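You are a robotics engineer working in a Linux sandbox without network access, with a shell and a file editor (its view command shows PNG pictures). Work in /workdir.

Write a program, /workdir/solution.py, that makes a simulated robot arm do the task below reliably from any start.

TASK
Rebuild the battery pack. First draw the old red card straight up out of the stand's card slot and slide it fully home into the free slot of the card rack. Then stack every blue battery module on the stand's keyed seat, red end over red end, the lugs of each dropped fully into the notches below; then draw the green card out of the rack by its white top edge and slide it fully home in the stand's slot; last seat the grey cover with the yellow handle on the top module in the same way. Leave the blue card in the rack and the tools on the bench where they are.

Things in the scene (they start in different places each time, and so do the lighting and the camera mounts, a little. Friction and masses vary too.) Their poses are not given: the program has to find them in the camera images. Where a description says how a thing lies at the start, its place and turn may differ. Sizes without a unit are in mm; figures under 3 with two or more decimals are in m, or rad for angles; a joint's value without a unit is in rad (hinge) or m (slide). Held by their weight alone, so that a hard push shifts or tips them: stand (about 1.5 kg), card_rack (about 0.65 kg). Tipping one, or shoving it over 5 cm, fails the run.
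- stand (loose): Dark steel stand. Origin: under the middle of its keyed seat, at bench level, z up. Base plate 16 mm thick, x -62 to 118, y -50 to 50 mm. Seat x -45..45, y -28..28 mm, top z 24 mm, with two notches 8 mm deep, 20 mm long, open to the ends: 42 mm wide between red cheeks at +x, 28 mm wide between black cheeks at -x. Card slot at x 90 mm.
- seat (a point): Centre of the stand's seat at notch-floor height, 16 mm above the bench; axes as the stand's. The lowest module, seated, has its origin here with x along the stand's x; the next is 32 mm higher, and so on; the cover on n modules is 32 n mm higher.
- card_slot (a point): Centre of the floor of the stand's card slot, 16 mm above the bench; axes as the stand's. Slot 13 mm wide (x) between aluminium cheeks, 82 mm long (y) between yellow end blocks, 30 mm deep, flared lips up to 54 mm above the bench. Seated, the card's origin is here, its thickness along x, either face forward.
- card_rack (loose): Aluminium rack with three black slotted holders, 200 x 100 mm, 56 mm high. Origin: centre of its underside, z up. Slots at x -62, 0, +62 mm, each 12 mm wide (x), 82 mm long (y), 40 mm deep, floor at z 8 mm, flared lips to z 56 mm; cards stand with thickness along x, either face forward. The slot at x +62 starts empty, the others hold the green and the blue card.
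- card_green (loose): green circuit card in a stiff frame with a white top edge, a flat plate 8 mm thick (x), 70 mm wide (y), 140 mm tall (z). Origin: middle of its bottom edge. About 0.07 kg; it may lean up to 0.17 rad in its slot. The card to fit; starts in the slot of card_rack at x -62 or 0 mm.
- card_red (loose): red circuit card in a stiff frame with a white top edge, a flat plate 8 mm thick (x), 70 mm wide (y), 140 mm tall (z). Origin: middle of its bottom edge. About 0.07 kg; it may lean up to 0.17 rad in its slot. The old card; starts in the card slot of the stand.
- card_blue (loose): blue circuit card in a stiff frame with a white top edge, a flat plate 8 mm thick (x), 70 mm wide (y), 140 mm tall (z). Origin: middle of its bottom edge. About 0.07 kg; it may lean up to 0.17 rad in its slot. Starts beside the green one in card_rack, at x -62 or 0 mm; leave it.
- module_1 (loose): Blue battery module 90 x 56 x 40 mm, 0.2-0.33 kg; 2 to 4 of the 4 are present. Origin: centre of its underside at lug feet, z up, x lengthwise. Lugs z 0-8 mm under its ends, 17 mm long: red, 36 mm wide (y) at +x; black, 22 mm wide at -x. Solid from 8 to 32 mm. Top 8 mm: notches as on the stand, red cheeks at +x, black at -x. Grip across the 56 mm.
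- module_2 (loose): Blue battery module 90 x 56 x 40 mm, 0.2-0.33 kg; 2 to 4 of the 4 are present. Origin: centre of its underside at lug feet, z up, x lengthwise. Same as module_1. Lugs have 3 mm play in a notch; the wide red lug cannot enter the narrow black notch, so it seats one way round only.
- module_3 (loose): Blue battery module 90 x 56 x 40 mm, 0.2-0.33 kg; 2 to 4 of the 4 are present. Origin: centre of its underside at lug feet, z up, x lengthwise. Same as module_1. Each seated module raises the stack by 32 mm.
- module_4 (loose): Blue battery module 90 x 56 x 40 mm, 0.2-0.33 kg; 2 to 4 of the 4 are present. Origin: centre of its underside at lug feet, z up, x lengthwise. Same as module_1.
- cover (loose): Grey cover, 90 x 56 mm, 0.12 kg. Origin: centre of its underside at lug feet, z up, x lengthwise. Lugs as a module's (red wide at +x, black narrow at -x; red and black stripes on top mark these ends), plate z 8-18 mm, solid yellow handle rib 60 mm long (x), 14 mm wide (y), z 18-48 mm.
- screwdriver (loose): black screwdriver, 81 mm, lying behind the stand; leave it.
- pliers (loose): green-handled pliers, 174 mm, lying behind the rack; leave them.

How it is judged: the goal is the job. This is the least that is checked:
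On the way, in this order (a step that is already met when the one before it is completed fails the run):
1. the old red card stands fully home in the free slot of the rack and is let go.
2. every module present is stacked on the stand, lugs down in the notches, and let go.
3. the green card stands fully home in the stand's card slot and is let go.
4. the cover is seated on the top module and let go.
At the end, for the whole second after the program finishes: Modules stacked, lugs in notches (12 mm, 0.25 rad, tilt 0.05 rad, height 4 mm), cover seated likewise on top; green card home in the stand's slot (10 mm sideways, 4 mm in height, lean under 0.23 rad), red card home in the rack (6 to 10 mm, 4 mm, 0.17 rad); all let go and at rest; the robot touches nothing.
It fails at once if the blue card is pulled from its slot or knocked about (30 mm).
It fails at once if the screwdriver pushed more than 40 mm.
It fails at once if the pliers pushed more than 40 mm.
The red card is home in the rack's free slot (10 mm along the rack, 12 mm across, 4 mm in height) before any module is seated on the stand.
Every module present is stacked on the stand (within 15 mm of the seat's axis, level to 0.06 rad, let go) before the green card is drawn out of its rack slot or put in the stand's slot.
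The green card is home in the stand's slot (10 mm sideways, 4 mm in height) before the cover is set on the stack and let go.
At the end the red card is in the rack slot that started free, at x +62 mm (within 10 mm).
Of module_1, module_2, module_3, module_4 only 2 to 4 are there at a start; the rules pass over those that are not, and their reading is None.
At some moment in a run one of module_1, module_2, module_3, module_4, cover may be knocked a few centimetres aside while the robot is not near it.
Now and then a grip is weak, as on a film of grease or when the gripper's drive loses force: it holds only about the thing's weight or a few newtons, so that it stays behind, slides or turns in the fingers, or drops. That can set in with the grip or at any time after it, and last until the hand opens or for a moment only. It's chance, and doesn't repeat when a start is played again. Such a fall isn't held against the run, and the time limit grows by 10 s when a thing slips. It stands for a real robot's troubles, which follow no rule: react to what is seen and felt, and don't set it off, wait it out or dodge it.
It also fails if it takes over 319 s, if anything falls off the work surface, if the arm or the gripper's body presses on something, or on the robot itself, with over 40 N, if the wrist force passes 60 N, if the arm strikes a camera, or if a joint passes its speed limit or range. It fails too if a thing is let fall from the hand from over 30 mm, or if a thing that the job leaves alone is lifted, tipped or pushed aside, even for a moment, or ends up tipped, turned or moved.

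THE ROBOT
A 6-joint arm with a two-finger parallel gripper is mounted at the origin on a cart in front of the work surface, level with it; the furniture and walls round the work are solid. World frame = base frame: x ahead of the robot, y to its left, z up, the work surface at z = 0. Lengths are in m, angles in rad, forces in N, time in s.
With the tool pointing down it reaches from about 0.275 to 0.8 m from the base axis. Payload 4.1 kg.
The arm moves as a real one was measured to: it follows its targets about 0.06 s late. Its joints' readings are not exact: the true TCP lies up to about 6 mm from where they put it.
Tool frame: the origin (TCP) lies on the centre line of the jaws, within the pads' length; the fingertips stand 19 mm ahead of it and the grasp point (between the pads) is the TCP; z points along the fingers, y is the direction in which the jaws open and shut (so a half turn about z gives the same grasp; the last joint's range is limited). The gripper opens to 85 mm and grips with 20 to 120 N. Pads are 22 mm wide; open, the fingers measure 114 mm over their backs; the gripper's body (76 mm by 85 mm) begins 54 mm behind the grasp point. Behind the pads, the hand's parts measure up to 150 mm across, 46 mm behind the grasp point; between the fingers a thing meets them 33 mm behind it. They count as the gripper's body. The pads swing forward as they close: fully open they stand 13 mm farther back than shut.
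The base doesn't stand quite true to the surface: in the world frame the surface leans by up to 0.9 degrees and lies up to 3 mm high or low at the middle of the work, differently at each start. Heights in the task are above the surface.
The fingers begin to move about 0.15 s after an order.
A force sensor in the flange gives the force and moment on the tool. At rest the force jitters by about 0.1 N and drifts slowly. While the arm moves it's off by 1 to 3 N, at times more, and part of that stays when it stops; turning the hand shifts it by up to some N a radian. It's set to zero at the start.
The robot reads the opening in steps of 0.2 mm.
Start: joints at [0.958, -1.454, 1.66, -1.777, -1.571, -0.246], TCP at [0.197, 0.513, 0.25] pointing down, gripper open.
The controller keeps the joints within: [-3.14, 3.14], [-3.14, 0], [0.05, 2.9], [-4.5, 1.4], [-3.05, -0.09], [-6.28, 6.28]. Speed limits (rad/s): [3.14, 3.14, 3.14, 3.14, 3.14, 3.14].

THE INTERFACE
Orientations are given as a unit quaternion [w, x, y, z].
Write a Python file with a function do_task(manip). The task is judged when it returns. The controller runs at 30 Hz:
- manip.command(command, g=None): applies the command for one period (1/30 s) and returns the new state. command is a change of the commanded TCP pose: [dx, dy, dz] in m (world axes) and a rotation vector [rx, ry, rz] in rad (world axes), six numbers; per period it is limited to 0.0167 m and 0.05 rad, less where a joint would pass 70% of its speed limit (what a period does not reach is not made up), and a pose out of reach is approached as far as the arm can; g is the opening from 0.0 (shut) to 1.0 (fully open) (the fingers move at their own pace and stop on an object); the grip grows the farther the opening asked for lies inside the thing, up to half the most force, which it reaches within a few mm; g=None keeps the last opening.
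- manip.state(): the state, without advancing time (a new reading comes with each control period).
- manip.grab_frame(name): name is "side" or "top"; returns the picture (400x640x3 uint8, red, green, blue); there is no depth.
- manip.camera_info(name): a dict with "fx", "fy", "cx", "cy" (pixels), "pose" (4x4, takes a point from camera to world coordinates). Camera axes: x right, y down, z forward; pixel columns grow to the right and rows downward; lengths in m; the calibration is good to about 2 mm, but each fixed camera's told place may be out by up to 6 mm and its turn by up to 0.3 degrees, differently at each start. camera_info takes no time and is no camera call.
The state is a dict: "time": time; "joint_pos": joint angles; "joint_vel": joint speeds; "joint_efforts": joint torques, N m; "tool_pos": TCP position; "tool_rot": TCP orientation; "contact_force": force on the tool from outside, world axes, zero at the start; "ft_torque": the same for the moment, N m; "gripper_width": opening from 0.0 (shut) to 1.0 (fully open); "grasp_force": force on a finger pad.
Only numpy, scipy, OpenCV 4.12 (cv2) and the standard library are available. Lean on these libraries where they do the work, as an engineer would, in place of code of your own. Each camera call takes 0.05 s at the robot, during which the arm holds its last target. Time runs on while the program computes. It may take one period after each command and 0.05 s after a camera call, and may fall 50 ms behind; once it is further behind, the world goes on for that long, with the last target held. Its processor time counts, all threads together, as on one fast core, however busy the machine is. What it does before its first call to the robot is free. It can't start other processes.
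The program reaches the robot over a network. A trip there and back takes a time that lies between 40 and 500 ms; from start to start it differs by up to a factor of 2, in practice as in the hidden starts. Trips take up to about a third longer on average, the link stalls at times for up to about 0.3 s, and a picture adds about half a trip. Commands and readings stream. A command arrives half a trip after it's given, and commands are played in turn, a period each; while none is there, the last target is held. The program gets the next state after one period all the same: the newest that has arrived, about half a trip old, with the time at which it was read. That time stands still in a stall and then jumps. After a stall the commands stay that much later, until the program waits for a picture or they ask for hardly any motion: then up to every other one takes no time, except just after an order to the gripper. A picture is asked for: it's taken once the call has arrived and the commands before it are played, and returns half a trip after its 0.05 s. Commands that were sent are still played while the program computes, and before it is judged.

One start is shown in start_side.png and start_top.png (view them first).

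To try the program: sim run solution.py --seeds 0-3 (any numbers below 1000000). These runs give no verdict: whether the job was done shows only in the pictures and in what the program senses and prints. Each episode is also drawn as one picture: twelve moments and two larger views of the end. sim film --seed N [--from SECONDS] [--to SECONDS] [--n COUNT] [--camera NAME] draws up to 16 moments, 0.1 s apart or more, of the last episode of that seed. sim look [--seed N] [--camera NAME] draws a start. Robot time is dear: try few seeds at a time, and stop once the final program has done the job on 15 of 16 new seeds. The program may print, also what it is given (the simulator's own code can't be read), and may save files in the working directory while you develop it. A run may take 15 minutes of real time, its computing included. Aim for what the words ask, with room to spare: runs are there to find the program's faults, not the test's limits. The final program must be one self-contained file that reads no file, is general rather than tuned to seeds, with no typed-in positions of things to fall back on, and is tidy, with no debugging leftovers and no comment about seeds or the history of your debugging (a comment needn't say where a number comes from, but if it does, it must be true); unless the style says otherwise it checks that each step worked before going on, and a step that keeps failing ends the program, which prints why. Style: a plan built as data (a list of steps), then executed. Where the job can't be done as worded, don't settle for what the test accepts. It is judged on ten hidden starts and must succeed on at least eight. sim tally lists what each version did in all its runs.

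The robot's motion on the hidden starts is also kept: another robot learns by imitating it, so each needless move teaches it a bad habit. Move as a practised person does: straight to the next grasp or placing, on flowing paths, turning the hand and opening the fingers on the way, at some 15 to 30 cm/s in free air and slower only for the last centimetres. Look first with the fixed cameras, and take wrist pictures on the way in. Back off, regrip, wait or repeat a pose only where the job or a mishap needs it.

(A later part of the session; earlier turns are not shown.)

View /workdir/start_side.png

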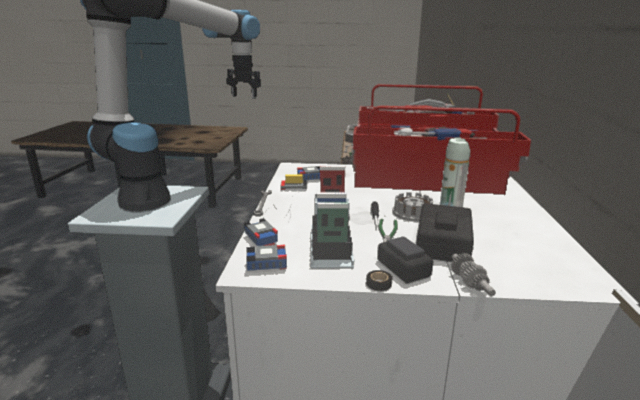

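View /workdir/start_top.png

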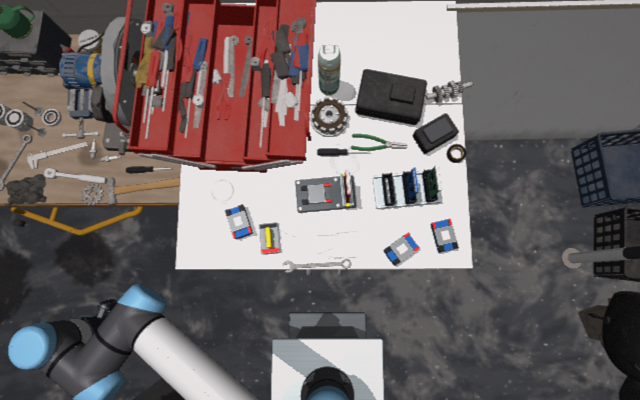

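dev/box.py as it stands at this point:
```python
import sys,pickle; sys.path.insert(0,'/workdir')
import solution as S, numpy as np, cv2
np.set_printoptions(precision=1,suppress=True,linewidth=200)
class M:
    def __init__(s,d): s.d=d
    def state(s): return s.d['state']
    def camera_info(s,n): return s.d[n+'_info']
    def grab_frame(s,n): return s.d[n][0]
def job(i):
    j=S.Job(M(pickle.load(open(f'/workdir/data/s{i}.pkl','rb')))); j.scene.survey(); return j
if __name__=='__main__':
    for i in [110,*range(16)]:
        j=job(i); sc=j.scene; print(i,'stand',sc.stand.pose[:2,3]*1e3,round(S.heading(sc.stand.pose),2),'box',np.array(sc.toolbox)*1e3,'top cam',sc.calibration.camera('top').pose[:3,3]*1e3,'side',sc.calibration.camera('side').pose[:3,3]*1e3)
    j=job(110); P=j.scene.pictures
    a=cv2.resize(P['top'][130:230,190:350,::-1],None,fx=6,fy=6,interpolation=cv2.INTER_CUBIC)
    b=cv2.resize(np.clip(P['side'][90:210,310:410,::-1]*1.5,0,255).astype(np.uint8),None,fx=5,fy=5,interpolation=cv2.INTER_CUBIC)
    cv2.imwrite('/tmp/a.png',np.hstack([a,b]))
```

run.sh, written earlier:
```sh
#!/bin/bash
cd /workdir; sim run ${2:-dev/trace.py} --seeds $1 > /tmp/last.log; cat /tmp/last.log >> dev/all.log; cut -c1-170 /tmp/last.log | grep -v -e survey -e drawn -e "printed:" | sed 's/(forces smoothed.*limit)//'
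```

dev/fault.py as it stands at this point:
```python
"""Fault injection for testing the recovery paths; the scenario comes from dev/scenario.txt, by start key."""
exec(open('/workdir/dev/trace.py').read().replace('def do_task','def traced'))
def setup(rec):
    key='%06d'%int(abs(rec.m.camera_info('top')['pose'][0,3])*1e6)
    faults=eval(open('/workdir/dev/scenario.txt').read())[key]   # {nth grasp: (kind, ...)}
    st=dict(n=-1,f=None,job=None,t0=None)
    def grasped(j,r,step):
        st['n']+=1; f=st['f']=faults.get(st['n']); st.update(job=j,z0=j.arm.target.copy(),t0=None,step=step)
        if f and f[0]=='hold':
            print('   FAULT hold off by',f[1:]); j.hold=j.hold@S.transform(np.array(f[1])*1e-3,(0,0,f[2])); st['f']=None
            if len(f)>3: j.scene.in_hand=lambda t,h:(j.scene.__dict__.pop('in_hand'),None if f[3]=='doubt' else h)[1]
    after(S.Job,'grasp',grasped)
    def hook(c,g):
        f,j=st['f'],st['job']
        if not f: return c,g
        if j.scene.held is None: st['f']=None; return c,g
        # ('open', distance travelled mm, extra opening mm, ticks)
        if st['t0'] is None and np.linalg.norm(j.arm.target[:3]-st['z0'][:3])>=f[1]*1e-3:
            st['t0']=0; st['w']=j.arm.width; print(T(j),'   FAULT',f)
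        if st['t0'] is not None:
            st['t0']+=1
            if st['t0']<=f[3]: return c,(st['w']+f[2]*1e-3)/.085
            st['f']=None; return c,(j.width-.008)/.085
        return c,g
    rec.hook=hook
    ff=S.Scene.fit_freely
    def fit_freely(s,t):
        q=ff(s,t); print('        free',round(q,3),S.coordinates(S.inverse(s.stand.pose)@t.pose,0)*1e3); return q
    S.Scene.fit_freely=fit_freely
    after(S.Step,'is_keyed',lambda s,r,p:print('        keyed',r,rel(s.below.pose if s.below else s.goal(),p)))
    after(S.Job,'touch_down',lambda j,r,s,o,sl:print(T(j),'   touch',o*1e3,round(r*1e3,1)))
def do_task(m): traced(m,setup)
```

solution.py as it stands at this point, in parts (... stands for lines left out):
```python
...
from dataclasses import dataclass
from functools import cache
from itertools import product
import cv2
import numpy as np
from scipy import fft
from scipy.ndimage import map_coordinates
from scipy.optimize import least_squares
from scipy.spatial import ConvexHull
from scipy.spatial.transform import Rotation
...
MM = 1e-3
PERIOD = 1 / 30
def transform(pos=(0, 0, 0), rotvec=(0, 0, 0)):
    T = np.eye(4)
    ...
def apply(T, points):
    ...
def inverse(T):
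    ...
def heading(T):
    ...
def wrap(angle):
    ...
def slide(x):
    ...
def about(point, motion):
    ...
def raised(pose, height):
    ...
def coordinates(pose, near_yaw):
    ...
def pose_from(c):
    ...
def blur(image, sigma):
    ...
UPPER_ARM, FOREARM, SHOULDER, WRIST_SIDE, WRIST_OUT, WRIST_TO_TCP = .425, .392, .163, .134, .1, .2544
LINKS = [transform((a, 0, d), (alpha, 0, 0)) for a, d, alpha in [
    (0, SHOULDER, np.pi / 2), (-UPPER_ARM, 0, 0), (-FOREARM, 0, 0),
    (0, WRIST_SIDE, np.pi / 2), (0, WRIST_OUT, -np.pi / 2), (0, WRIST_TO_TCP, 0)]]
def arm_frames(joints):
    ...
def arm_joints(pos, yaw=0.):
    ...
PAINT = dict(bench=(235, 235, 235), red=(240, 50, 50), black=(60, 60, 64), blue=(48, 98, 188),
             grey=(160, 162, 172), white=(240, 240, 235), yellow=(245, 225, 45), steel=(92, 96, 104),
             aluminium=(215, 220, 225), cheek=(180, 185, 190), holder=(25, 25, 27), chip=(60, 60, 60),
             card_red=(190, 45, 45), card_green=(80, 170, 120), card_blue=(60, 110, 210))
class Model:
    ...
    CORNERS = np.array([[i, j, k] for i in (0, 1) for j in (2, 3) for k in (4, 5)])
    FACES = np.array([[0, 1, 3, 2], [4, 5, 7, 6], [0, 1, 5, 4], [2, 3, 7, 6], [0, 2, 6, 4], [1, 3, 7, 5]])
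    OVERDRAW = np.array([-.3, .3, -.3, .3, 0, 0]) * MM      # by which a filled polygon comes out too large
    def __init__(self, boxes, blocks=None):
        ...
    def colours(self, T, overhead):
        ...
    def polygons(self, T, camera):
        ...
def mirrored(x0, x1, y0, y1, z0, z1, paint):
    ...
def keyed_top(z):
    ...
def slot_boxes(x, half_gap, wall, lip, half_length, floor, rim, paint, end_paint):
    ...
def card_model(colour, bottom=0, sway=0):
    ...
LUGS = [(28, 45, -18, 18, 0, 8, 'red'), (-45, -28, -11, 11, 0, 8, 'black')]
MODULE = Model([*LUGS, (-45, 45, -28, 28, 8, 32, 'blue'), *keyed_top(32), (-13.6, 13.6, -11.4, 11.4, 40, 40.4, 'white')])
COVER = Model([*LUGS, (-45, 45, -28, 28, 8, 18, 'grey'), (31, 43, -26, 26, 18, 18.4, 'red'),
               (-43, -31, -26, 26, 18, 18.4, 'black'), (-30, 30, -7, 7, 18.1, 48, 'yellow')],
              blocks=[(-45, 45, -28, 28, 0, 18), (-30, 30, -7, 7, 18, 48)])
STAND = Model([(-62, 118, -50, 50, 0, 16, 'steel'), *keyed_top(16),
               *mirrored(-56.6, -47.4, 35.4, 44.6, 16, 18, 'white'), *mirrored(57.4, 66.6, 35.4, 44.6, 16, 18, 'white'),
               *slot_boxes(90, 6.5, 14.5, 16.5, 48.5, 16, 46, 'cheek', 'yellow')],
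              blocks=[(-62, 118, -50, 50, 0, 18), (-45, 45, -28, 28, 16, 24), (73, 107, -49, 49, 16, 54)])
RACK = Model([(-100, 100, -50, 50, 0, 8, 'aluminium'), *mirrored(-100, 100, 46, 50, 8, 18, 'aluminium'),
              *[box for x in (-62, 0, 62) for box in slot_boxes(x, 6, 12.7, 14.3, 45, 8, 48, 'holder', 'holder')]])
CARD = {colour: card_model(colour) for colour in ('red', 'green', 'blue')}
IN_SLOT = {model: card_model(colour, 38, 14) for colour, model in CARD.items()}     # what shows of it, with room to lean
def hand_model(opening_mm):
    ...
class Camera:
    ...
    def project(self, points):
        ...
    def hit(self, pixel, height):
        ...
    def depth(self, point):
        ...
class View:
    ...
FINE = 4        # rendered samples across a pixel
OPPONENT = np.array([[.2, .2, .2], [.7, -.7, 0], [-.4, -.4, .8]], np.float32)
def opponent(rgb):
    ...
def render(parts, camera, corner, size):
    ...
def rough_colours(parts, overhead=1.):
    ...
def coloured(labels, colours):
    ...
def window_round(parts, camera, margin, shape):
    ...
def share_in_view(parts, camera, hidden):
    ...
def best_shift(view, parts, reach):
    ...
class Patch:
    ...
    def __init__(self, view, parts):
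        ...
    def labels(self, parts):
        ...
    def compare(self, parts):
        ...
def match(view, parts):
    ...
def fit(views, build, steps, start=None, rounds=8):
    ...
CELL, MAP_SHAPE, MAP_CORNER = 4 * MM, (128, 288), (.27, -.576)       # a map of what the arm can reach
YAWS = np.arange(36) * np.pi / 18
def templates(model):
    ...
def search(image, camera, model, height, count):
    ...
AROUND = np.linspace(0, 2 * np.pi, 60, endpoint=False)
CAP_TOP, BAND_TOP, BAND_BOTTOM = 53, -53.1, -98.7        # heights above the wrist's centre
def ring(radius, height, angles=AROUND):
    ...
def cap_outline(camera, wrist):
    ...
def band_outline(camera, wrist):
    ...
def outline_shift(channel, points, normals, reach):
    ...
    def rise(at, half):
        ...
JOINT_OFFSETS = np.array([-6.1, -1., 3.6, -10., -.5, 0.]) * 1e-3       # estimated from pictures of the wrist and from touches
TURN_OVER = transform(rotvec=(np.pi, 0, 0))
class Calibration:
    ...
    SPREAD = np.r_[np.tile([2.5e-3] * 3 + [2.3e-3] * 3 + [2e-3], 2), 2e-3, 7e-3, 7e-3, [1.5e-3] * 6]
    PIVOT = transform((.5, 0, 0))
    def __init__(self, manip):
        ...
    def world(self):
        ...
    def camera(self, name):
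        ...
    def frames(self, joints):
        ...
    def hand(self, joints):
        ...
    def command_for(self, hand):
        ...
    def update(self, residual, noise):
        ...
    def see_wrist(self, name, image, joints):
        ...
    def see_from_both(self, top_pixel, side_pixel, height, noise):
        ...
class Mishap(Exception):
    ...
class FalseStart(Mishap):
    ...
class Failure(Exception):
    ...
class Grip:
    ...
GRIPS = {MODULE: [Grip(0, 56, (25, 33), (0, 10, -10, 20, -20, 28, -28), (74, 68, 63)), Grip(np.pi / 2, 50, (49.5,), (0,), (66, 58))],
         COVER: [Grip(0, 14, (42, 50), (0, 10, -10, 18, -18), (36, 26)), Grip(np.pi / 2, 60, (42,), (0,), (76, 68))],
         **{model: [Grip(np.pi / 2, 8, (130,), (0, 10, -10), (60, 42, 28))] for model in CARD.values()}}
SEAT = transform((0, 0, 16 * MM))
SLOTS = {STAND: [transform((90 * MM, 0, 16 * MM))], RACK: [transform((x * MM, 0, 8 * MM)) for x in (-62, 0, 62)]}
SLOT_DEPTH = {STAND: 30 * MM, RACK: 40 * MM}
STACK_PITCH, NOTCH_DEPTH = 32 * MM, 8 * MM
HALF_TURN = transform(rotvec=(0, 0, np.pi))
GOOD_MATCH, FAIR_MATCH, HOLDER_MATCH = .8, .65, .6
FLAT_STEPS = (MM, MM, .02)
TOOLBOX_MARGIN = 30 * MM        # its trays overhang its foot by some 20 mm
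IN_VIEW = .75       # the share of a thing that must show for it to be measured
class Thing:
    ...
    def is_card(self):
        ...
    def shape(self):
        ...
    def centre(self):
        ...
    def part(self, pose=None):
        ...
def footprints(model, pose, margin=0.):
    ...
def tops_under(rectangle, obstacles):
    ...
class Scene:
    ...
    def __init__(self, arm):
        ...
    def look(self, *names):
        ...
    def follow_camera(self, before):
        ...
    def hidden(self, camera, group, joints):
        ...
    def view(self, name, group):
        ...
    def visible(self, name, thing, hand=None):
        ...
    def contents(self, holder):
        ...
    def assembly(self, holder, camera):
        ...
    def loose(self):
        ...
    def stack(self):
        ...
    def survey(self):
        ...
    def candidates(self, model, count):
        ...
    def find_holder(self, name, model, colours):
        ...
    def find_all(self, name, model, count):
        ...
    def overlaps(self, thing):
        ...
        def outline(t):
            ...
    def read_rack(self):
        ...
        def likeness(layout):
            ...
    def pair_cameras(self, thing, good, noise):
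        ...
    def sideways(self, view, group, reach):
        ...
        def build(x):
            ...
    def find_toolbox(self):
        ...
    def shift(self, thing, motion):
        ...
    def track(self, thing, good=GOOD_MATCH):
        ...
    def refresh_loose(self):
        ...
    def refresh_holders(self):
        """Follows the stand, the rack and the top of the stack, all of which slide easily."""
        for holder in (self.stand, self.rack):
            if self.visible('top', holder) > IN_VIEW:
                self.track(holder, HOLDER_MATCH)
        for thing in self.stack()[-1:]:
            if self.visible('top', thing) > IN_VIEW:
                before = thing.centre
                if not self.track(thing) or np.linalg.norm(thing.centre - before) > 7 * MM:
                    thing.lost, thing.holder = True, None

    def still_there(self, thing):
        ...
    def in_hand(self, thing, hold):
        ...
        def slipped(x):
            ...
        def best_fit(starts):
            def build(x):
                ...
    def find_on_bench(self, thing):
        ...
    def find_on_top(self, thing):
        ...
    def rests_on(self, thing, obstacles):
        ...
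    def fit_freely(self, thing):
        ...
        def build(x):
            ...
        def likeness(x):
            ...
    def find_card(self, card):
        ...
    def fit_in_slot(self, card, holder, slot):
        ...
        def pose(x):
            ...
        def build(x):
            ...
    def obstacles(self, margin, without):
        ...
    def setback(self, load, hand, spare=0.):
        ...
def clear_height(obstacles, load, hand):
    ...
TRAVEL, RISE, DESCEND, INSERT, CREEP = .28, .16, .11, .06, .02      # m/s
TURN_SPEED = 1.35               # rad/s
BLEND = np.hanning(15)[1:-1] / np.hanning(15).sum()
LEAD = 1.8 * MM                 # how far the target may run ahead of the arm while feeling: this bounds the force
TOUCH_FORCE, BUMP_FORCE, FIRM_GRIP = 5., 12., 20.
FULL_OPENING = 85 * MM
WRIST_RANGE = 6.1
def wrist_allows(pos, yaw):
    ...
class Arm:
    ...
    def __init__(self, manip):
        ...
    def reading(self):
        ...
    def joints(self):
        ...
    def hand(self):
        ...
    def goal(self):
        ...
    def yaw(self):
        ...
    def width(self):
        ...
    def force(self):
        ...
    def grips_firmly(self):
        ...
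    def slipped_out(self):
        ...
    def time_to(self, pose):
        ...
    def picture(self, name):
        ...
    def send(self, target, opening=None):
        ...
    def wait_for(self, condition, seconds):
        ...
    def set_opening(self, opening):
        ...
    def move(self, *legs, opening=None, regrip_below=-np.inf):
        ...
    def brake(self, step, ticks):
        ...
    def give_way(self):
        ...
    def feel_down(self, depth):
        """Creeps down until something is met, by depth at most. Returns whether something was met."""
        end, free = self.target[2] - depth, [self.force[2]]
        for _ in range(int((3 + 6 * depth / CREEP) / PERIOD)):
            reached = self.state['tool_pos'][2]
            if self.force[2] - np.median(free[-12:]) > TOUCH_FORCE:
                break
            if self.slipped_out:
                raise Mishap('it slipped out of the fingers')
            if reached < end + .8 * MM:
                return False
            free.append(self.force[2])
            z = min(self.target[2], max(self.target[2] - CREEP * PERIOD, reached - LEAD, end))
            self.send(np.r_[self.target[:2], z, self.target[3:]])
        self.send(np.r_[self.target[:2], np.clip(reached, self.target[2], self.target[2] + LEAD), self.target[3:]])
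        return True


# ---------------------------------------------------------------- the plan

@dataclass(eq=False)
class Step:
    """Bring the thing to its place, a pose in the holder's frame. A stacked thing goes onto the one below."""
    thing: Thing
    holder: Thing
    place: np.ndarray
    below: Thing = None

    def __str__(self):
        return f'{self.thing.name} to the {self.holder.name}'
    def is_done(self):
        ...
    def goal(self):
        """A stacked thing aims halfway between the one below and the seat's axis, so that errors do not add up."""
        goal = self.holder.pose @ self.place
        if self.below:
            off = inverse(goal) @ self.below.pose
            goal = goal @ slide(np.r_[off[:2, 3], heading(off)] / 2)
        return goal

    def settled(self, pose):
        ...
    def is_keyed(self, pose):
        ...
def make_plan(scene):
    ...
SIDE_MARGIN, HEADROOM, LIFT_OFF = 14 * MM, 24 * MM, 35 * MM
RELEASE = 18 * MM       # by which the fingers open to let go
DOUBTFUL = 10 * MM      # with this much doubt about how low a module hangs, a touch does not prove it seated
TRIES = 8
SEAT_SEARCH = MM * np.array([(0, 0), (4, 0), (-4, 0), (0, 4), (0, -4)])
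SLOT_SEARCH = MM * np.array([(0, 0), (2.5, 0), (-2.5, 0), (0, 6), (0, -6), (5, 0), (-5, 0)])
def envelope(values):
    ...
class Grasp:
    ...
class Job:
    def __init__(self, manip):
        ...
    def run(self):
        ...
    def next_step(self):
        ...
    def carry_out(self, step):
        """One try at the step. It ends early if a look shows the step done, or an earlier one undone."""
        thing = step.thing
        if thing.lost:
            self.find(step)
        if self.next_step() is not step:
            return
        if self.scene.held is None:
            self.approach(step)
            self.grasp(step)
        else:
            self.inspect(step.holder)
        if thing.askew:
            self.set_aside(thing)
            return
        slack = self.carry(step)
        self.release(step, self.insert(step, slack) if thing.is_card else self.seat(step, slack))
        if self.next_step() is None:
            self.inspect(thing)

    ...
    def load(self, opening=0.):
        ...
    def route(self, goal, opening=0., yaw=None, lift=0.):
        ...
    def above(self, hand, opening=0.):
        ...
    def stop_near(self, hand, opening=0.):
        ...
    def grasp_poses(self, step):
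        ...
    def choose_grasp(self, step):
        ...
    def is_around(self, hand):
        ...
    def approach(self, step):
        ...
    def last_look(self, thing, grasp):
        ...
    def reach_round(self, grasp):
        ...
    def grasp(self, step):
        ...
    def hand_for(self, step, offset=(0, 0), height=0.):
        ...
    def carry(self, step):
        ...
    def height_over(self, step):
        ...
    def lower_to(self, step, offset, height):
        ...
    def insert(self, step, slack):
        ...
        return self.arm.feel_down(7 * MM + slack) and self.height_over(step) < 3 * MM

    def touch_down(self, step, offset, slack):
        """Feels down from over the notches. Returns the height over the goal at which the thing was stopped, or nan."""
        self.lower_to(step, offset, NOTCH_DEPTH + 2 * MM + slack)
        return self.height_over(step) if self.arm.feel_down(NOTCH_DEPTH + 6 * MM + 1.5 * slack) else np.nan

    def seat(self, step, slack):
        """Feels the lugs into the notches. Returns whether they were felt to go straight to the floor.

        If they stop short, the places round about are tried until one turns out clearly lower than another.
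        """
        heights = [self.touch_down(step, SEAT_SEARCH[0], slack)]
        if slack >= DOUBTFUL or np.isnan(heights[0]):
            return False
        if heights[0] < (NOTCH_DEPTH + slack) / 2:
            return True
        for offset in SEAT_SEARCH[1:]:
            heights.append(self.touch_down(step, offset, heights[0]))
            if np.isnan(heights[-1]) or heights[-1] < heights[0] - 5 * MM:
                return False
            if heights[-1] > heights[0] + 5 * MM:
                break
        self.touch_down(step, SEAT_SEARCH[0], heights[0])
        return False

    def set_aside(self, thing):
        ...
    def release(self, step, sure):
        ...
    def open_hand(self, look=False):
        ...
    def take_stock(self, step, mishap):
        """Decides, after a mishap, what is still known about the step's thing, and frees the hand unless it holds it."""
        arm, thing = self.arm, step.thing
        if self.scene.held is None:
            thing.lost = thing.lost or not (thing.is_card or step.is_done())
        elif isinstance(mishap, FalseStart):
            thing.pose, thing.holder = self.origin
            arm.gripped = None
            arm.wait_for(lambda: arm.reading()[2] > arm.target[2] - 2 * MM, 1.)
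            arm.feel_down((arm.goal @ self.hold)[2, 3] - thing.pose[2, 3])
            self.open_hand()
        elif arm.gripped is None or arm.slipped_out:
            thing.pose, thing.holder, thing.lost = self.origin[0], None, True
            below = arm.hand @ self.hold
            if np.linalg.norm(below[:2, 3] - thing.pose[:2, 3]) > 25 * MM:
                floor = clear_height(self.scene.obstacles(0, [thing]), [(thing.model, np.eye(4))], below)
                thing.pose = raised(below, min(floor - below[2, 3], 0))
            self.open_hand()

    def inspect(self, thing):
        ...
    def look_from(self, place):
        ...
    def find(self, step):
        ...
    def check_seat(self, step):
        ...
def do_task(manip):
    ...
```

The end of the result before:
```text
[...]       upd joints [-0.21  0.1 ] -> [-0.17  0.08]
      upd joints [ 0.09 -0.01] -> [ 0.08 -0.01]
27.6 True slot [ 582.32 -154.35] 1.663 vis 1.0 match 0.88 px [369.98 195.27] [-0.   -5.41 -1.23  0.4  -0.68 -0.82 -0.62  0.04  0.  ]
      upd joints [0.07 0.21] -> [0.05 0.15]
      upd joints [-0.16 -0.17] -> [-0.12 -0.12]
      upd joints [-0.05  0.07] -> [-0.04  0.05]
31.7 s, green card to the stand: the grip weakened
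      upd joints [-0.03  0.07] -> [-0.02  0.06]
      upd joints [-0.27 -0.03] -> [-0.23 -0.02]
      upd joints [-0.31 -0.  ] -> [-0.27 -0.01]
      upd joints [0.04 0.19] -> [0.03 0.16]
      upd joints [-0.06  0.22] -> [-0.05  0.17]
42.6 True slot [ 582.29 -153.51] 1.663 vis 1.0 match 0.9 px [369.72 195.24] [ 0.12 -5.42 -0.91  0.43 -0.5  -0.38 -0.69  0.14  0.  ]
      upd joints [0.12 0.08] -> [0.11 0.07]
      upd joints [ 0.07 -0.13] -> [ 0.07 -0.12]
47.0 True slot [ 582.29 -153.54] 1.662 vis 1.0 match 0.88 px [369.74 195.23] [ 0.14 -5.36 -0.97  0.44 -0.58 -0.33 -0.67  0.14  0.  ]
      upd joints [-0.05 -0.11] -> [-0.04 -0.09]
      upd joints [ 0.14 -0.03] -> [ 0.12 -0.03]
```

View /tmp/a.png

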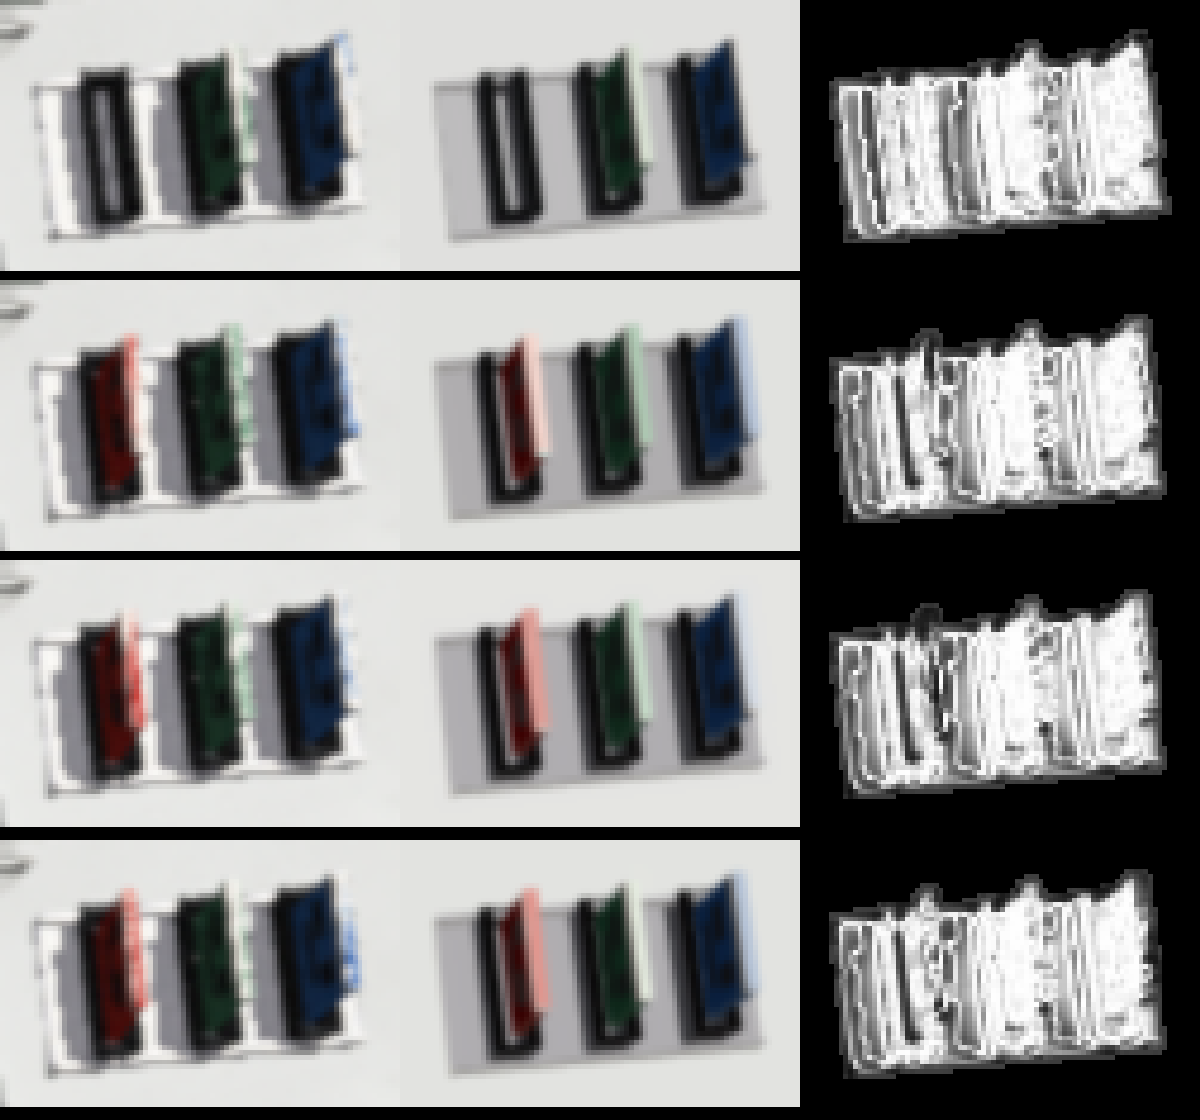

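```bash
cd /workdir && export OMP_NUM_THREADS=1; python - <<'EOF'
import pickle
for k,s in[('350737',202),('315595',204),('356374',208)]:
    d=pickle.load(open(f'/workdir/data/run_{k}.pkl','rb')); p=d['pics']
    pickle.dump(dict(state=p[0][2],top_info=d['top'],side_info=d['side'],top=[p[0][1]],side=[p[1][1]]),open(f'/workdir/data/s{s}.pkl','wb'))
EOF
cat > /tmp/rk.py <<'EOF'
import sys; sys.path.insert(0,'/workdir/dev')
from box import *
from scipy.ndimage import map_coordinates
NEW=S.Model([box for x in (-62,0,62) for box in [(x-6,x+6,-41,41,0,8,'cheek'),*S.slot_boxes(x, 6, 12.7, 14.3, 45, 8, 48, 'holder', 'holder')]])
rows=[]
for i in [202,204,208,110,*range(16),*range(216,240)]:
    j=job(i); sc=j.scene; cam=sc.calibration.camera('top'); r=sc.rack; g=sc.assembly(r,cam); v=sc.view('top',g)
    def f(model):
        x,q=S.fit([v],lambda x:[(model,r.pose@S.slide(x))]+[t.part(r.pose@S.slide(x)@S.inverse(r.pose)@t.pose) for t in g[1:]],S.FLAT_STEPS,rounds=14); return x*1e3,q
    a,qa=f(S.RACK); b,qb=f(NEW)
    im=v.image.mean(2)
    def at(x): 
        p=cam.project(S.apply(r.pose,[(x,y,.008) for y in np.linspace(-.025,.025,7)])); return map_coordinates(im,p[:,::-1].T,order=1).mean()
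    # edge-based reference: gradient extremes on both outer walls of the empty holder
    xs=np.arange(-30,30,.1); prof=np.array([map_coordinates(im,cam.project(S.apply(r.pose,[(.062+x*1e-3,y,.008) for y in np.linspace(-.02,.025,15)]))[:,::-1].T,order=3).mean() for x in xs]); gr=np.gradient(prof)
    pr=lambda P:S.apply(S.inverse(r.pose),cam.hit(cam.project(S.apply(r.pose,P)),.008))[0]*1e3-62
    L=max(pr((.0747,0,.008)),pr((.0763,0,.056))); R=pr((.0477,0,.056))
    m=abs(xs-L)<3.5; eL=xs[m][gr[m].argmax()]-L; m=abs(xs-R)<3.5; eR=xs[m][gr[m].argmin()]-R
    rows.append((i,at(.081),at(.029),*a,*b,qa*100,qb*100,eL,eR,(eL+eR)/2))
R=np.array(rows); R=R[np.argsort(R[:,1]/R[:,2])]; print(R)
print('edge - old',(R[:,-1]-R[:,3]).mean(),(R[:,-1]-R[:,3]).std(),'edge - new',(R[:,-1]-R[:,6]).mean(),(R[:,-1]-R[:,6]).std())
EOF
python /tmp/rk.py
```

```text
[[ 14.  135.4 228.7   0.    0.   -0.1  -0.6  -0.2  -2.8  92.3  92.8  -2.8  -0.5  -1.6]
 [  1.  133.1 211.8   0.    0.1   0.3  -0.5  -0.6  -0.2  92.3  95.1  -3.   -0.5  -1.7]
 [ 10.  158.1 233.7   0.1   0.2   0.2  -0.6   0.    0.8  93.5  93.6  -2.5  -0.5  -1.5]
 [202.  137.4 196.    0.   -0.   -0.   -0.2  -0.1   0.4  91.5  92.9  -3.1  -0.4  -1.8]
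 [216.  160.5 226.3   0.    0.   -0.1  -0.3  -0.5  -1.9  92.9  90.6  -2.9  -0.2  -1.6]
 [230.  126.5 175.1   0.    0.1   0.3  -0.5   0.6  -1.4  91.1  91.7  -2.5  -0.3  -1.4]
 [239.  195.3 239.8  -0.1  -0.1  -1.5  -0.2   0.2  -3.9  94.8  91.3  -3.   -0.5  -1.8]
 [224.  208.  245.5   0.    0.    0.4  -0.4  -0.8  -2.6  91.6  89.7  -2.7  -0.9  -1.8]
 [  5.  167.6 197.    0.1   0.1   0.4  -0.1   0.2  -1.2  93.1  90.1  -2.1   0.1  -1. ]
 [ 12.  209.2 239.2  -0.1   0.   -1.3  -0.2   0.3  -5.   94.8  89.5  -2.7  -0.5  -1.6]
 [226.  150.8 171.9  -0.1   0.1   1.2  -0.3  -0.2   1.6  88.   88.2  -2.2  -0.6  -1.4]
 [228.  212.9 242.5   0.   -0.    0.2  -0.1  -0.9  -3.1  93.6  90.6   3.4  -0.7   1.4]
 [234.  135.1 148.8   0.1   0.   -0.2   0.1   0.5   3.7  88.6  92.2  -1.8   0.8  -0.5]
 [ 13.  225.9 245.7   0.    0.1   0.   -0.   -0.3  -0.7  92.8  85.6  -2.6  -0.6  -1.6]
 [  7.  214.7 229.4   0.    0.    0.   -0.    0.1  -2.7  93.3  84.6  -1.9  -0.4  -1.1]
 [233.  131.5 137.6   0.    0.    0.1   0.2  -0.1  -2.1  88.6  87.7  -1.1   0.5  -0.3]
 [204.  223.1 233.3   0.   -0.   -0.1  -0.    0.   -1.5  96.6  93.4  -2.3  -0.1  -1.2]
 [217.  234.4 239.2   0.    0.1   0.2   0.    0.    1.4  92.4  84.4  -1.    0.1  -0.5]
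 [  9.  238.5 240.1   0.1   0.    0.2  -0.   -0.2  -2.4  94.4  89.7   1.1   0.8   1. ]
 [229.  185.7 185.9   0.    0.1   0.    0.1  -0.1  -0.5  94.3  95.   -1.2   0.1  -0.6]
 [238.  188.3 187.9   0.1  -0.   -0.2   0.1  -0.2  -1.8  93.7  87.3  -1.7   0.6  -0.6]
 [  4.  240.4 239.7   0.    0.   -0.    0.1  -0.1   0.3  94.3  89.7  -1.9   0.4  -0.7]
 [  8.  241.  240.1   0.    0.   -0.3  -0.    0.   -1.1  92.2  85.1  -2.5   0.1  -1.2]
 [236.  241.3 240.1   0.1   0.    0.3  -0.   -0.3  -4.2  93.2  84.4   0.    0.1   0.1]
 [  6.  226.9 225.8   0.    0.    0.5  -0.   -0.5   0.2  93.4  85.8  -0.6  -0.2  -0.4]
 [225.  230.5 229.4   0.    0.1   0.1   0.    0.1   0.7  95.7  90.3   0.1   0.6   0.4]
 [232.  240.5 239.3   0.1   0.   -0.1   0.4   0.1  -1.   94.3  89.2  -1.6   1.2  -0.2]
 [219.  232.7 231.3   0.1   0.    0.1   0.2  -0.5   0.2  93.2  86.2  -1.2   0.9  -0.2]
 [208.  241.  239.3   0.2   0.1   0.5   0.8   0.   -0.6  94.7  90.9  -1.6   1.1  -0.3]
 [  0.  242.  239.9  -0.   -0.    0.3   0.7  -0.1  -3.   94.6  92.   -0.5   2.3   0.9]
 [231.  146.2 144.4  -0.1  -0.1  -1.   -0.1  -0.5  -1.1  82.2  89.6  -0.5  -0.5  -0.5]
 [223.  147.9 146.1   0.1  -0.1  -1.9   0.3  -0.2  -3.3  90.4  91.7  -1.6   1.2  -0.2]
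 [220.  246.8 243.3   0.    0.    0.4   0.1  -1.2  -2.9  90.8  83.   -0.4   0.8   0.2]
 [  3.  238.1 234.4  -0.   -0.   -0.6  -0.    0.1  -1.5  96.4  91.2   0.2  -0.2  -0. ]
 [235.  201.9 198.5   0.    0.    0.1   0.2  -0.4  -0.3  96.6  94.2  -0.4  -1.   -0.7]
 [237.  239.8 235.6   0.1  -0.    0.    0.5  -0.8  -2.5  93.3  91.4  -0.8  -1.   -0.9]
 [221.  220.6 216.4   0.    0.   -0.   -0.   -0.5  -0.9  93.7  85.1  -0.8   0.1  -0.4]
 [222.  220.1 215.8  -0.   -0.    0.4   0.5  -0.5  -0.3  94.2  88.1  -1.5   0.7  -0.4]
 [227.  231.4 226.6   0.    0.1   0.5   0.1  -0.6  -0.4  95.7  92.8   0.    0.    0. ]
 [ 15.  183.6 177.3   0.    0.1   0.3  -0.2  -0.3  -1.3  93.   90.   -1.6  -0.3  -0.9]
 [110.  182.1 136.3   0.    0.   -0.1   0.   -0.1  -1.   86.9  89.4  -1.9   0.5  -0.7]
 [218.  206.2 135.9  -0.1  -0.1  -0.1  -0.1  -0.9  -2.5  86.6  89.6  -2.4  -0.1  -1.3]
 [ 11.  222.7 142.4  -0.    0.   -0.5   0.1  -0.2  -4.   88.   90.8  -2.    0.2  -0.9]
 [  2.  223.6 118.    0.1   0.2   0.    0.5  -0.1  -2.4  86.2  94.1  -1.2   0.9  -0.1]]
edge - old -0.6952242450851949 0.7421846233420788 edge - new -0.6847295227632288 0.6410858471581522
```

```bash
cd /workdir && export OMP_NUM_THREADS=1; python - <<'EOF'
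s=open('/tmp/rk.py').read()
i,j=s.index('NEW='),s.index('rows=[]')
s=s[:i]+'''S.PAINT.update(ahead=S.PAINT['aluminium'],behind=S.PAINT['aluminium'])
NEW=S.Model([(-100, 100, -50, 50, 0, 8, 'aluminium'), *S.mirrored(-100, 100, 46, 50, 8, 18, 'aluminium'),
  *[(x+a,x+b,-45,45,7.8,8,p) for x in(-62,0,62) for a,b,p in[(12,24,'ahead'),(-31,-12,'behind')]],
  *[box for x in (-62, 0, 62) for box in S.slot_boxes(x, 6, 12.7, 14.3, 45, 8, 48, 'holder', 'holder')]])
'''+s[j:]
open('/tmp/rk2.py','w').write(s)
EOF
python /tmp/rk2.py | cut -c1-100
```

```text
[[ 14.  135.4 228.7   0.    0.   -0.1  -0.6  -0.4   1.4  92.3  92.1  -2.8  -0.5  -1.6]
 [  1.  133.1 211.8   0.    0.1   0.3  -0.4   0.1   0.4  92.3  92.2  -3.   -0.5  -1.7]
 [ 10.  158.1 233.7   0.1   0.2   0.2  -0.7  -0.1   2.8  93.5  93.5  -2.5  -0.5  -1.5]
 [202.  137.4 196.    0.   -0.   -0.   -0.1  -0.    0.1  91.5  91.5  -3.1  -0.4  -1.8]
 [216.  160.5 226.3   0.    0.   -0.1  -0.1   0.   -0.6  92.9  92.9  -2.9  -0.2  -1.6]
 [230.  126.5 175.1   0.    0.1   0.3  -0.1  -0.    3.1  91.1  91.1  -2.5  -0.3  -1.4]
 [239.  195.3 239.8  -0.1  -0.1  -1.5  -0.2  -0.2  -2.1  94.8  94.8  -3.   -0.5  -1.8]
 [224.  208.  245.5   0.    0.    0.4  -0.5  -0.1   0.   91.6  91.5  -2.7  -0.9  -1.8]
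 [  5.  167.6 197.    0.1   0.1   0.4   0.1   0.1   2.   93.1  93.1  -2.1   0.1  -1. ]
 [ 12.  209.2 239.2  -0.1   0.   -1.3  -0.2  -0.1  -1.8  94.8  94.8  -2.7  -0.5  -1.6]
 [226.  150.8 171.9  -0.1   0.1   1.2  -0.1   0.1   3.3  88.   88.   -2.2  -0.6  -1.4]
 [228.  212.9 242.5   0.   -0.    0.2  -0.   -0.1   0.2  93.6  93.5   3.4  -0.7   1.4]
 [234.  135.1 148.8   0.1   0.   -0.2   0.2   0.1   1.6  88.6  88.7  -1.8   0.8  -0.5]
 [ 13.  225.9 245.7   0.    0.1   0.   -0.   -0.   -0.1  92.8  92.7  -2.6  -0.6  -1.6]
 [  7.  214.7 229.4   0.    0.    0.    0.   -0.   -0.3  93.3  93.3  -1.9  -0.4  -1.1]
 [233.  131.5 137.6   0.    0.    0.1   0.    0.    0.4  88.6  88.6  -1.1   0.5  -0.3]
 [204.  223.1 233.3   0.   -0.   -0.1  -0.    0.   -0.3  96.6  96.6  -2.3  -0.1  -1.2]
 [217.  234.4 239.2   0.    0.1   0.2   0.    0.1   0.   92.4  92.4  -1.    0.1  -0.5]
 [  9.  238.5 240.1   0.1   0.    0.2   0.    0.    0.3  94.4  94.4   1.1   0.8   1. ]
 [229.  185.7 185.9   0.    0.1   0.    0.    0.1   0.2  94.3  94.3  -1.2   0.1  -0.6]
 [238.  188.3 187.9   0.1  -0.   -0.2   0.1  -0.   -0.2  93.7  93.7  -1.7   0.6  -0.6]
 [  4.  240.4 239.7   0.    0.   -0.    0.    0.    0.   94.3  94.3  -1.9   0.4  -0.7]
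 [  8.  241.  240.1   0.    0.   -0.3  -0.    0.   -0.4  92.2  92.2  -2.5   0.1  -1.2]
 [236.  241.3 240.1   0.1   0.    0.3   0.1   0.    0.3  93.2  93.2   0.    0.1   0.1]
 [  6.  226.9 225.8   0.    0.    0.5   0.    0.    0.6  93.4  93.4  -0.6  -0.2  -0.4]
 [225.  230.5 229.4   0.    0.1   0.1   0.    0.   -0.   95.7  95.7   0.1   0.6   0.4]
 [232.  240.5 239.3   0.1   0.   -0.1   0.    0.   -0.   94.3  94.3  -1.6   1.2  -0.2]
 [219.  232.7 231.3   0.1   0.    0.1   0.1   0.1   0.2  93.2  93.2  -1.2   0.9  -0.2]
 [208.  241.  239.3   0.2   0.1   0.5   0.2   0.    0.2  94.7  94.9  -1.6   1.1  -0.3]
 [  0.  242.  239.9  -0.   -0.    0.3  -0.   -0.    0.5  94.6  94.6  -0.5   2.3   0.9]
 [231.  146.2 144.4  -0.1  -0.1  -1.   -0.1   0.1  -0.3  82.2  82.3  -0.5  -0.5  -0.5]
 [223.  147.9 146.1   0.1  -0.1  -1.9   0.   -0.1  -0.7  90.4  90.5  -1.6   1.2  -0.2]
 [220.  246.8 243.3   0.    0.    0.4   0.    0.    0.6  90.8  90.8  -0.4   0.8   0.2]
 [  3.  238.1 234.4  -0.   -0.   -0.6  -0.   -0.   -0.8  96.4  96.4   0.2  -0.2  -0. ]
 [235.  201.9 198.5   0.    0.    0.1   0.1  -0.    0.   96.6  96.6  -0.4  -1.   -0.7]
 [237.  239.8 235.6   0.1  -0.    0.    0.2   0.   -0.9  93.3  93.2  -0.8  -1.   -0.9]
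 [221.  220.6 216.4   0.    0.   -0.    0.    0.   -0.3  93.7  93.7  -0.8   0.1  -0.4]
 [222.  220.1 215.8  -0.   -0.    0.4  -0.   -0.    0.4  94.2  94.2  -1.5   0.7  -0.4]
 [227.  231.4 226.6   0.    0.1   0.5   0.1   0.    0.3  95.7  95.7   0.    0.    0. ]
 [ 15.  183.6 177.3   0.    0.1   0.3  -0.   -0.    1.3  93.   93.   -1.6  -0.3  -0.9]
 [110.  182.1 136.3   0.    0.   -0.1   0.   -0.   -0.7  86.9  86.9  -1.9   0.5  -0.7]
 [218.  206.2 135.9  -0.1  -0.1  -0.1  -0.   -0.1  -1.2  86.6  86.5  -2.4  -0.1  -1.3]
 [ 11.  222.7 142.4  -0.    0.   -0.5   0.   -0.1  -1.5  88.   88.1  -2.    0.2  -0.9]
 [  2.  223.6 118.    0.1   0.2   0.   -0.   -0.   -0.7  86.2  86.4  -1.2   0.9  -0.1]]
edge - old -0.6952242450851949 0.7421846233420788 edge - new -0.6302712555763829 0.6882645197341363
```

```bash
cd /workdir && cp solution.py dev/v5.py && python - <<'EOF'
s=open('solution.py').read()
def rep(a,b):
    global s
    assert s.count(a)==1,a
    s=s.replace(a,b)
rep('"""A stacked thing aims halfway between the one below and the seat\'s axis, so that errors do not add up."""','"""A stacked thing aims at the one below, but a little towards the seat\'s axis, so that errors do not add up."""')
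rep("""            off = inverse(goal) @ self.below.pose
            goal = goal @ slide(np.r_[off[:2, 3], heading(off)] / 2)
""","""            off = coordinates(inverse(goal) @ self.below.pose, 0)[[0, 1, 3]]
            goal = goal @ slide(off - np.clip(off / 2, -CENTRING, CENTRING))
""")
rep("""# ---------------------------------------------------------------- the plan

""","""# ---------------------------------------------------------------- the plan

CENTRING = np.array([.6 * MM, .6 * MM, .008])       # the part of the lugs' play, in x, y and yaw, that may be spent on it


""")
rep("""        for thing in self.stack()[-1:]:
            if self.visible('top', thing) > IN_VIEW:
                before = thing.centre
                if not self.track(thing) or np.linalg.norm(thing.centre - before) > 7 * MM:
                    thing.lost, thing.holder = True, None
""","""        stack = self.stack()
        if stack and self.visible('top', top := stack[-1]) > IN_VIEW:
            before, play = top.centre, min(3 + 3.5 * len(stack), 12) * MM
            if not self.track(top) or np.linalg.norm(top.centre - before) > play:
                top.lost, top.holder = True, None
""")
rep("""        if self.scene.held is None:
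            self.approach(step)
            self.grasp(step)
        else:
            self.inspect(step.holder)
""","""        again = self.scene.held is thing
        if again:
            self.inspect(step.holder)
        else:
            self.approach(step)
            self.grasp(step)
""")
rep("else self.seat(step, slack))","else self.seat(step, slack, again))")
rep("def seat(self, step, slack):","def seat(self, step, slack, again):")
rep("""        If they stop short, the places round about are tried until one turns out clearly lower than another.
""","""        If they stop short, the stack needs a new look. If they do so again, the places round about are tried
        until one turns out clearly lower than another.
""")
rep("""            return True
        for offset in SEAT_SEARCH[1:]:
""","""            return True
        if not again:
            raise Mishap('the lugs do not drop into the notches')
        for offset in SEAT_SEARCH[1:]:
""")
s=s.replace("the part of the lugs' play, in x, y and yaw, that may be spent on it","how much of the lugs' play (x, y, yaw) goes to centring the stack")
open('solution.py','w').write(s)
f=open('dev/fault.py').read()
f=f.replace("        if f and f[0]=='hold':","        if f and f[0]=='stale':\n            print('   FAULT stale stack',f[1]); step.below.pose=step.below.pose@S.transform(np.array(f[1])*1e-3); st['f']=None\n        if f and f[0]=='hold':")
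open('dev/fault.py','w').write(f)
EOF
cat > dev/scenario.txt <<'EOF'
{'321559':{2:('stale',(5,-2,0)), 4:('stale',(-1,5,0))}, '332477':{1:('hold',(-5,0,0),0,'blind')}}
EOF
dev/run.sh 5,9 dev/fault.py
```

```text
seed 5: ran (36.1 s, 1.57 s of it while the program computed)
  peaks : {'wrist_N': 26.62, 'joint_speed': 0.46}
      5.8 grasp red card w 7.0 hold [   0.    0. -130.] turn 3.03
      7.4    in hand [ 1.1 -1.3  0.3] 0.88
     10.4 release red card True at [-0.1 -0.4 -0.7 -0. ] peakF 9.9
     12.5    side check module 2 True [-0.2 -1.4] 0.87
     13.8 grasp module 2 w 55.0 hold [  0.2   0.  -24.9] turn -0.31
     15.7    in hand [-0.4] 0.87
     17.2    touch [0. 0.] 1.2
     17.2 release module 2 True at [0.1 0.1 1.2 0. ] peakF 13.8
            seen module 2 True vs put [-0.1  0.1 -0.4] vs stand [-0.1  0.3 -0.4]
     21.5 grasp module 1 w 55.0 hold [ -0.1   0.  -25. ] turn -1.56
       FAULT stale stack (5, -2, 0)
    21.9 s, module 1 to the stand: the grip weakened
     24.9 grasp module 1 w 55.0 hold [ -0.   0. -25.] turn -1.56
     26.9    in hand [  -3.1 -206.3] 0.9
    26.9 s, module 1 to the stand: it has slid by 5 mm in the fingers
     29.1    touch [0. 0.] 5.1
     29.1 release module 1 False at [ 0.1 -0.   5.1  0. ] peakF 13.6
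    29.4 s, module 1 to the stand: it may not be home, and needs a look
     31.0    find_on_bench module 1 LOST None [  487.6   -22.     48.  -1747.6     0.      0. ]
            free 0.911 [-1.   0.1 49.5 -8.7  0.   0. ]
            free 0.91 [-1.   0.1 49.7 -5.7  0.   0. ]
     31.0    find_on_top module 1  None [  488.2   -20.7    49.5 -1756.8     0.      0. ]
            keyed True [-1.4  0.7 32.  -6.5]
            seen module 1 True vs put [ -1.6   0.7 -10.1] vs stand [-1.2  0.4 -9.7]
     34.7 grasp green card w 7.0 hold [   0.1    0.  -130. ] turn -3.03
       FAULT stale stack (-1, 5, 0)
    Traceback (most recent call last):
      File "<string>", line 65, in traced
      File "/workdir/solution.py", line 1530, in do_task
        Job(manip).run()
        ~~~~~~~~~~~~~~^^
      File "/workdir/solution.py", line 1180, in run
        self.carry_out(step)
        ~~~~~~~~~~~~~~^^^^^^
      File "/workdir/solution.py", line 1200, in carry_out
        self.grasp(step)
        ~~~~~~~~~~^^^^^^
      File "<string>", line 20, in g
      File "/workdir/dev/fault.py", line 10, in grasped
        print('   FAULT stale stack',f[1]); step.below.pose=step.below.pose@S.transform(np.array(f[1])*1e-3); st['f']=None
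                                                            ^^^^^^^^^^^^^^^
    AttributeError: 'NoneType' object has no attribute 'pose'
    
    KEY 321559
    WEAK at [21.8 21.8 21.9 21.9 21.9]
seed 9: ran (67.39 s, 1.92 s of it while the program computed)
  peaks : {'wrist_N': 28.16, 'joint_speed': 0.6}
      5.7 grasp red card w 7.0 hold [  -0.1    0.  -130. ] turn 3.06
      7.5    in hand [-0.3  5.8  0.2] 0.94
     10.5 release red card True at [-0.1 -0.2 -0.6  0. ] peakF 8.1
     12.5    side check module 1 True [-0.6 -0.5] 0.82
     13.9 grasp module 1 w 55.0 hold [  0.3   0.  -25.2] turn -1.79
       FAULT hold off by ((-5, 0, 0), 0, 'blind')
     17.1    touch [0. 0.] 7.8
    17.1 s, module 1 to the stand: the lugs do not drop into the notches
     20.2    in hand [-3.  26.3] 0.85
    20.2 s, module 1 to the stand: it has slid by 4 mm in the fingers
     22.7    touch [0. 0.] 4.4
     22.7 release module 1 False at [-0.  -0.1  4.4 -0. ] peakF 10.4
    23.0 s, module 1 to the stand: it may not be home, and needs a look
     24.5    find_on_bench module 1 LOST None [  483.4    37.     16.  -1349.8     0.      0. ]
            free 0.985 [ 7.4  0.7 24.5 -2.9  0.   0. ]
            free 0.985 [ 7.4  1.5 17.3 -4.4  0.   0. ]
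            free 0.985 [ 7.3  0.4 26.9 -3.3  0.   0. ]
     24.5    find_on_top module 1  None [  485.4    29.9    26.9 -1353.1     0.      0. ]
            keyed False [ 7.5  1.7  0.  -4.7]
     27.5 grasp module 1 w 54.3 hold [ -0.   0. -33.] turn 0.0
     32.3    find_on_bench module 1  None [  438.7  -313.      0.  -2688.1     0.      0. ]
     33.5    side check module 1 True [-0.2 -0.9] 0.81
     34.8 grasp module 1 w 55.0 hold [  0.   0. -25.] turn 1.34
     37.2    in hand [-0.4] 0.83
     39.0    touch [0. 0.] -0.7
     39.0 release module 1 True at [-0.   0.1 -0.7  0. ] peakF 17.2
     40.8    find_on_bench cover  None [  356.   -116.4     0.  -1602.1     0.      0. ]
            seen module 1 True vs put [ 0.1  0.5 -5.6] vs stand [ 0.1  0.6 -5.5]
     42.9 grasp module 2 w 55.0 hold [  0.1   0.  -25.1] turn -0.15
     44.9    in hand [-0.5] 0.87
     46.7    touch [0. 0.] 0.4
     46.7 release module 2 True at [0.  0.1 0.4 0. ] peakF 12.9
            seen module 2 True vs put [-0.   0.2 -4.3] vs stand [ 0.   0.7 -7. ]
     50.9 grasp green card w 7.0 hold [  -0.    0. -130.] turn -3.07
     53.2    in hand [ 0.6  1.2 -0.3] 0.83
     56.0 release green card True at [ 0.2  0.3 -0.2 -0.1] peakF 13.4
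     58.5    side check cover True [ 1.1 -0.7] 0.85
     59.9 grasp cover w 12.8 hold [  0.   0. -42.] turn 0.24
     61.8    in hand [0.5] 0.84
     64.0    touch [0. 0.] -1.0
     64.0 release cover True at [-0.   0.1 -1.  -0. ] peakF 13.7
            seen cover True vs put [ 0.1 -0.8 -4.5] vs stand [ 0.2 -0.2 -8.4]
    The pack is rebuilt.
    KEY 332477
2 run
```

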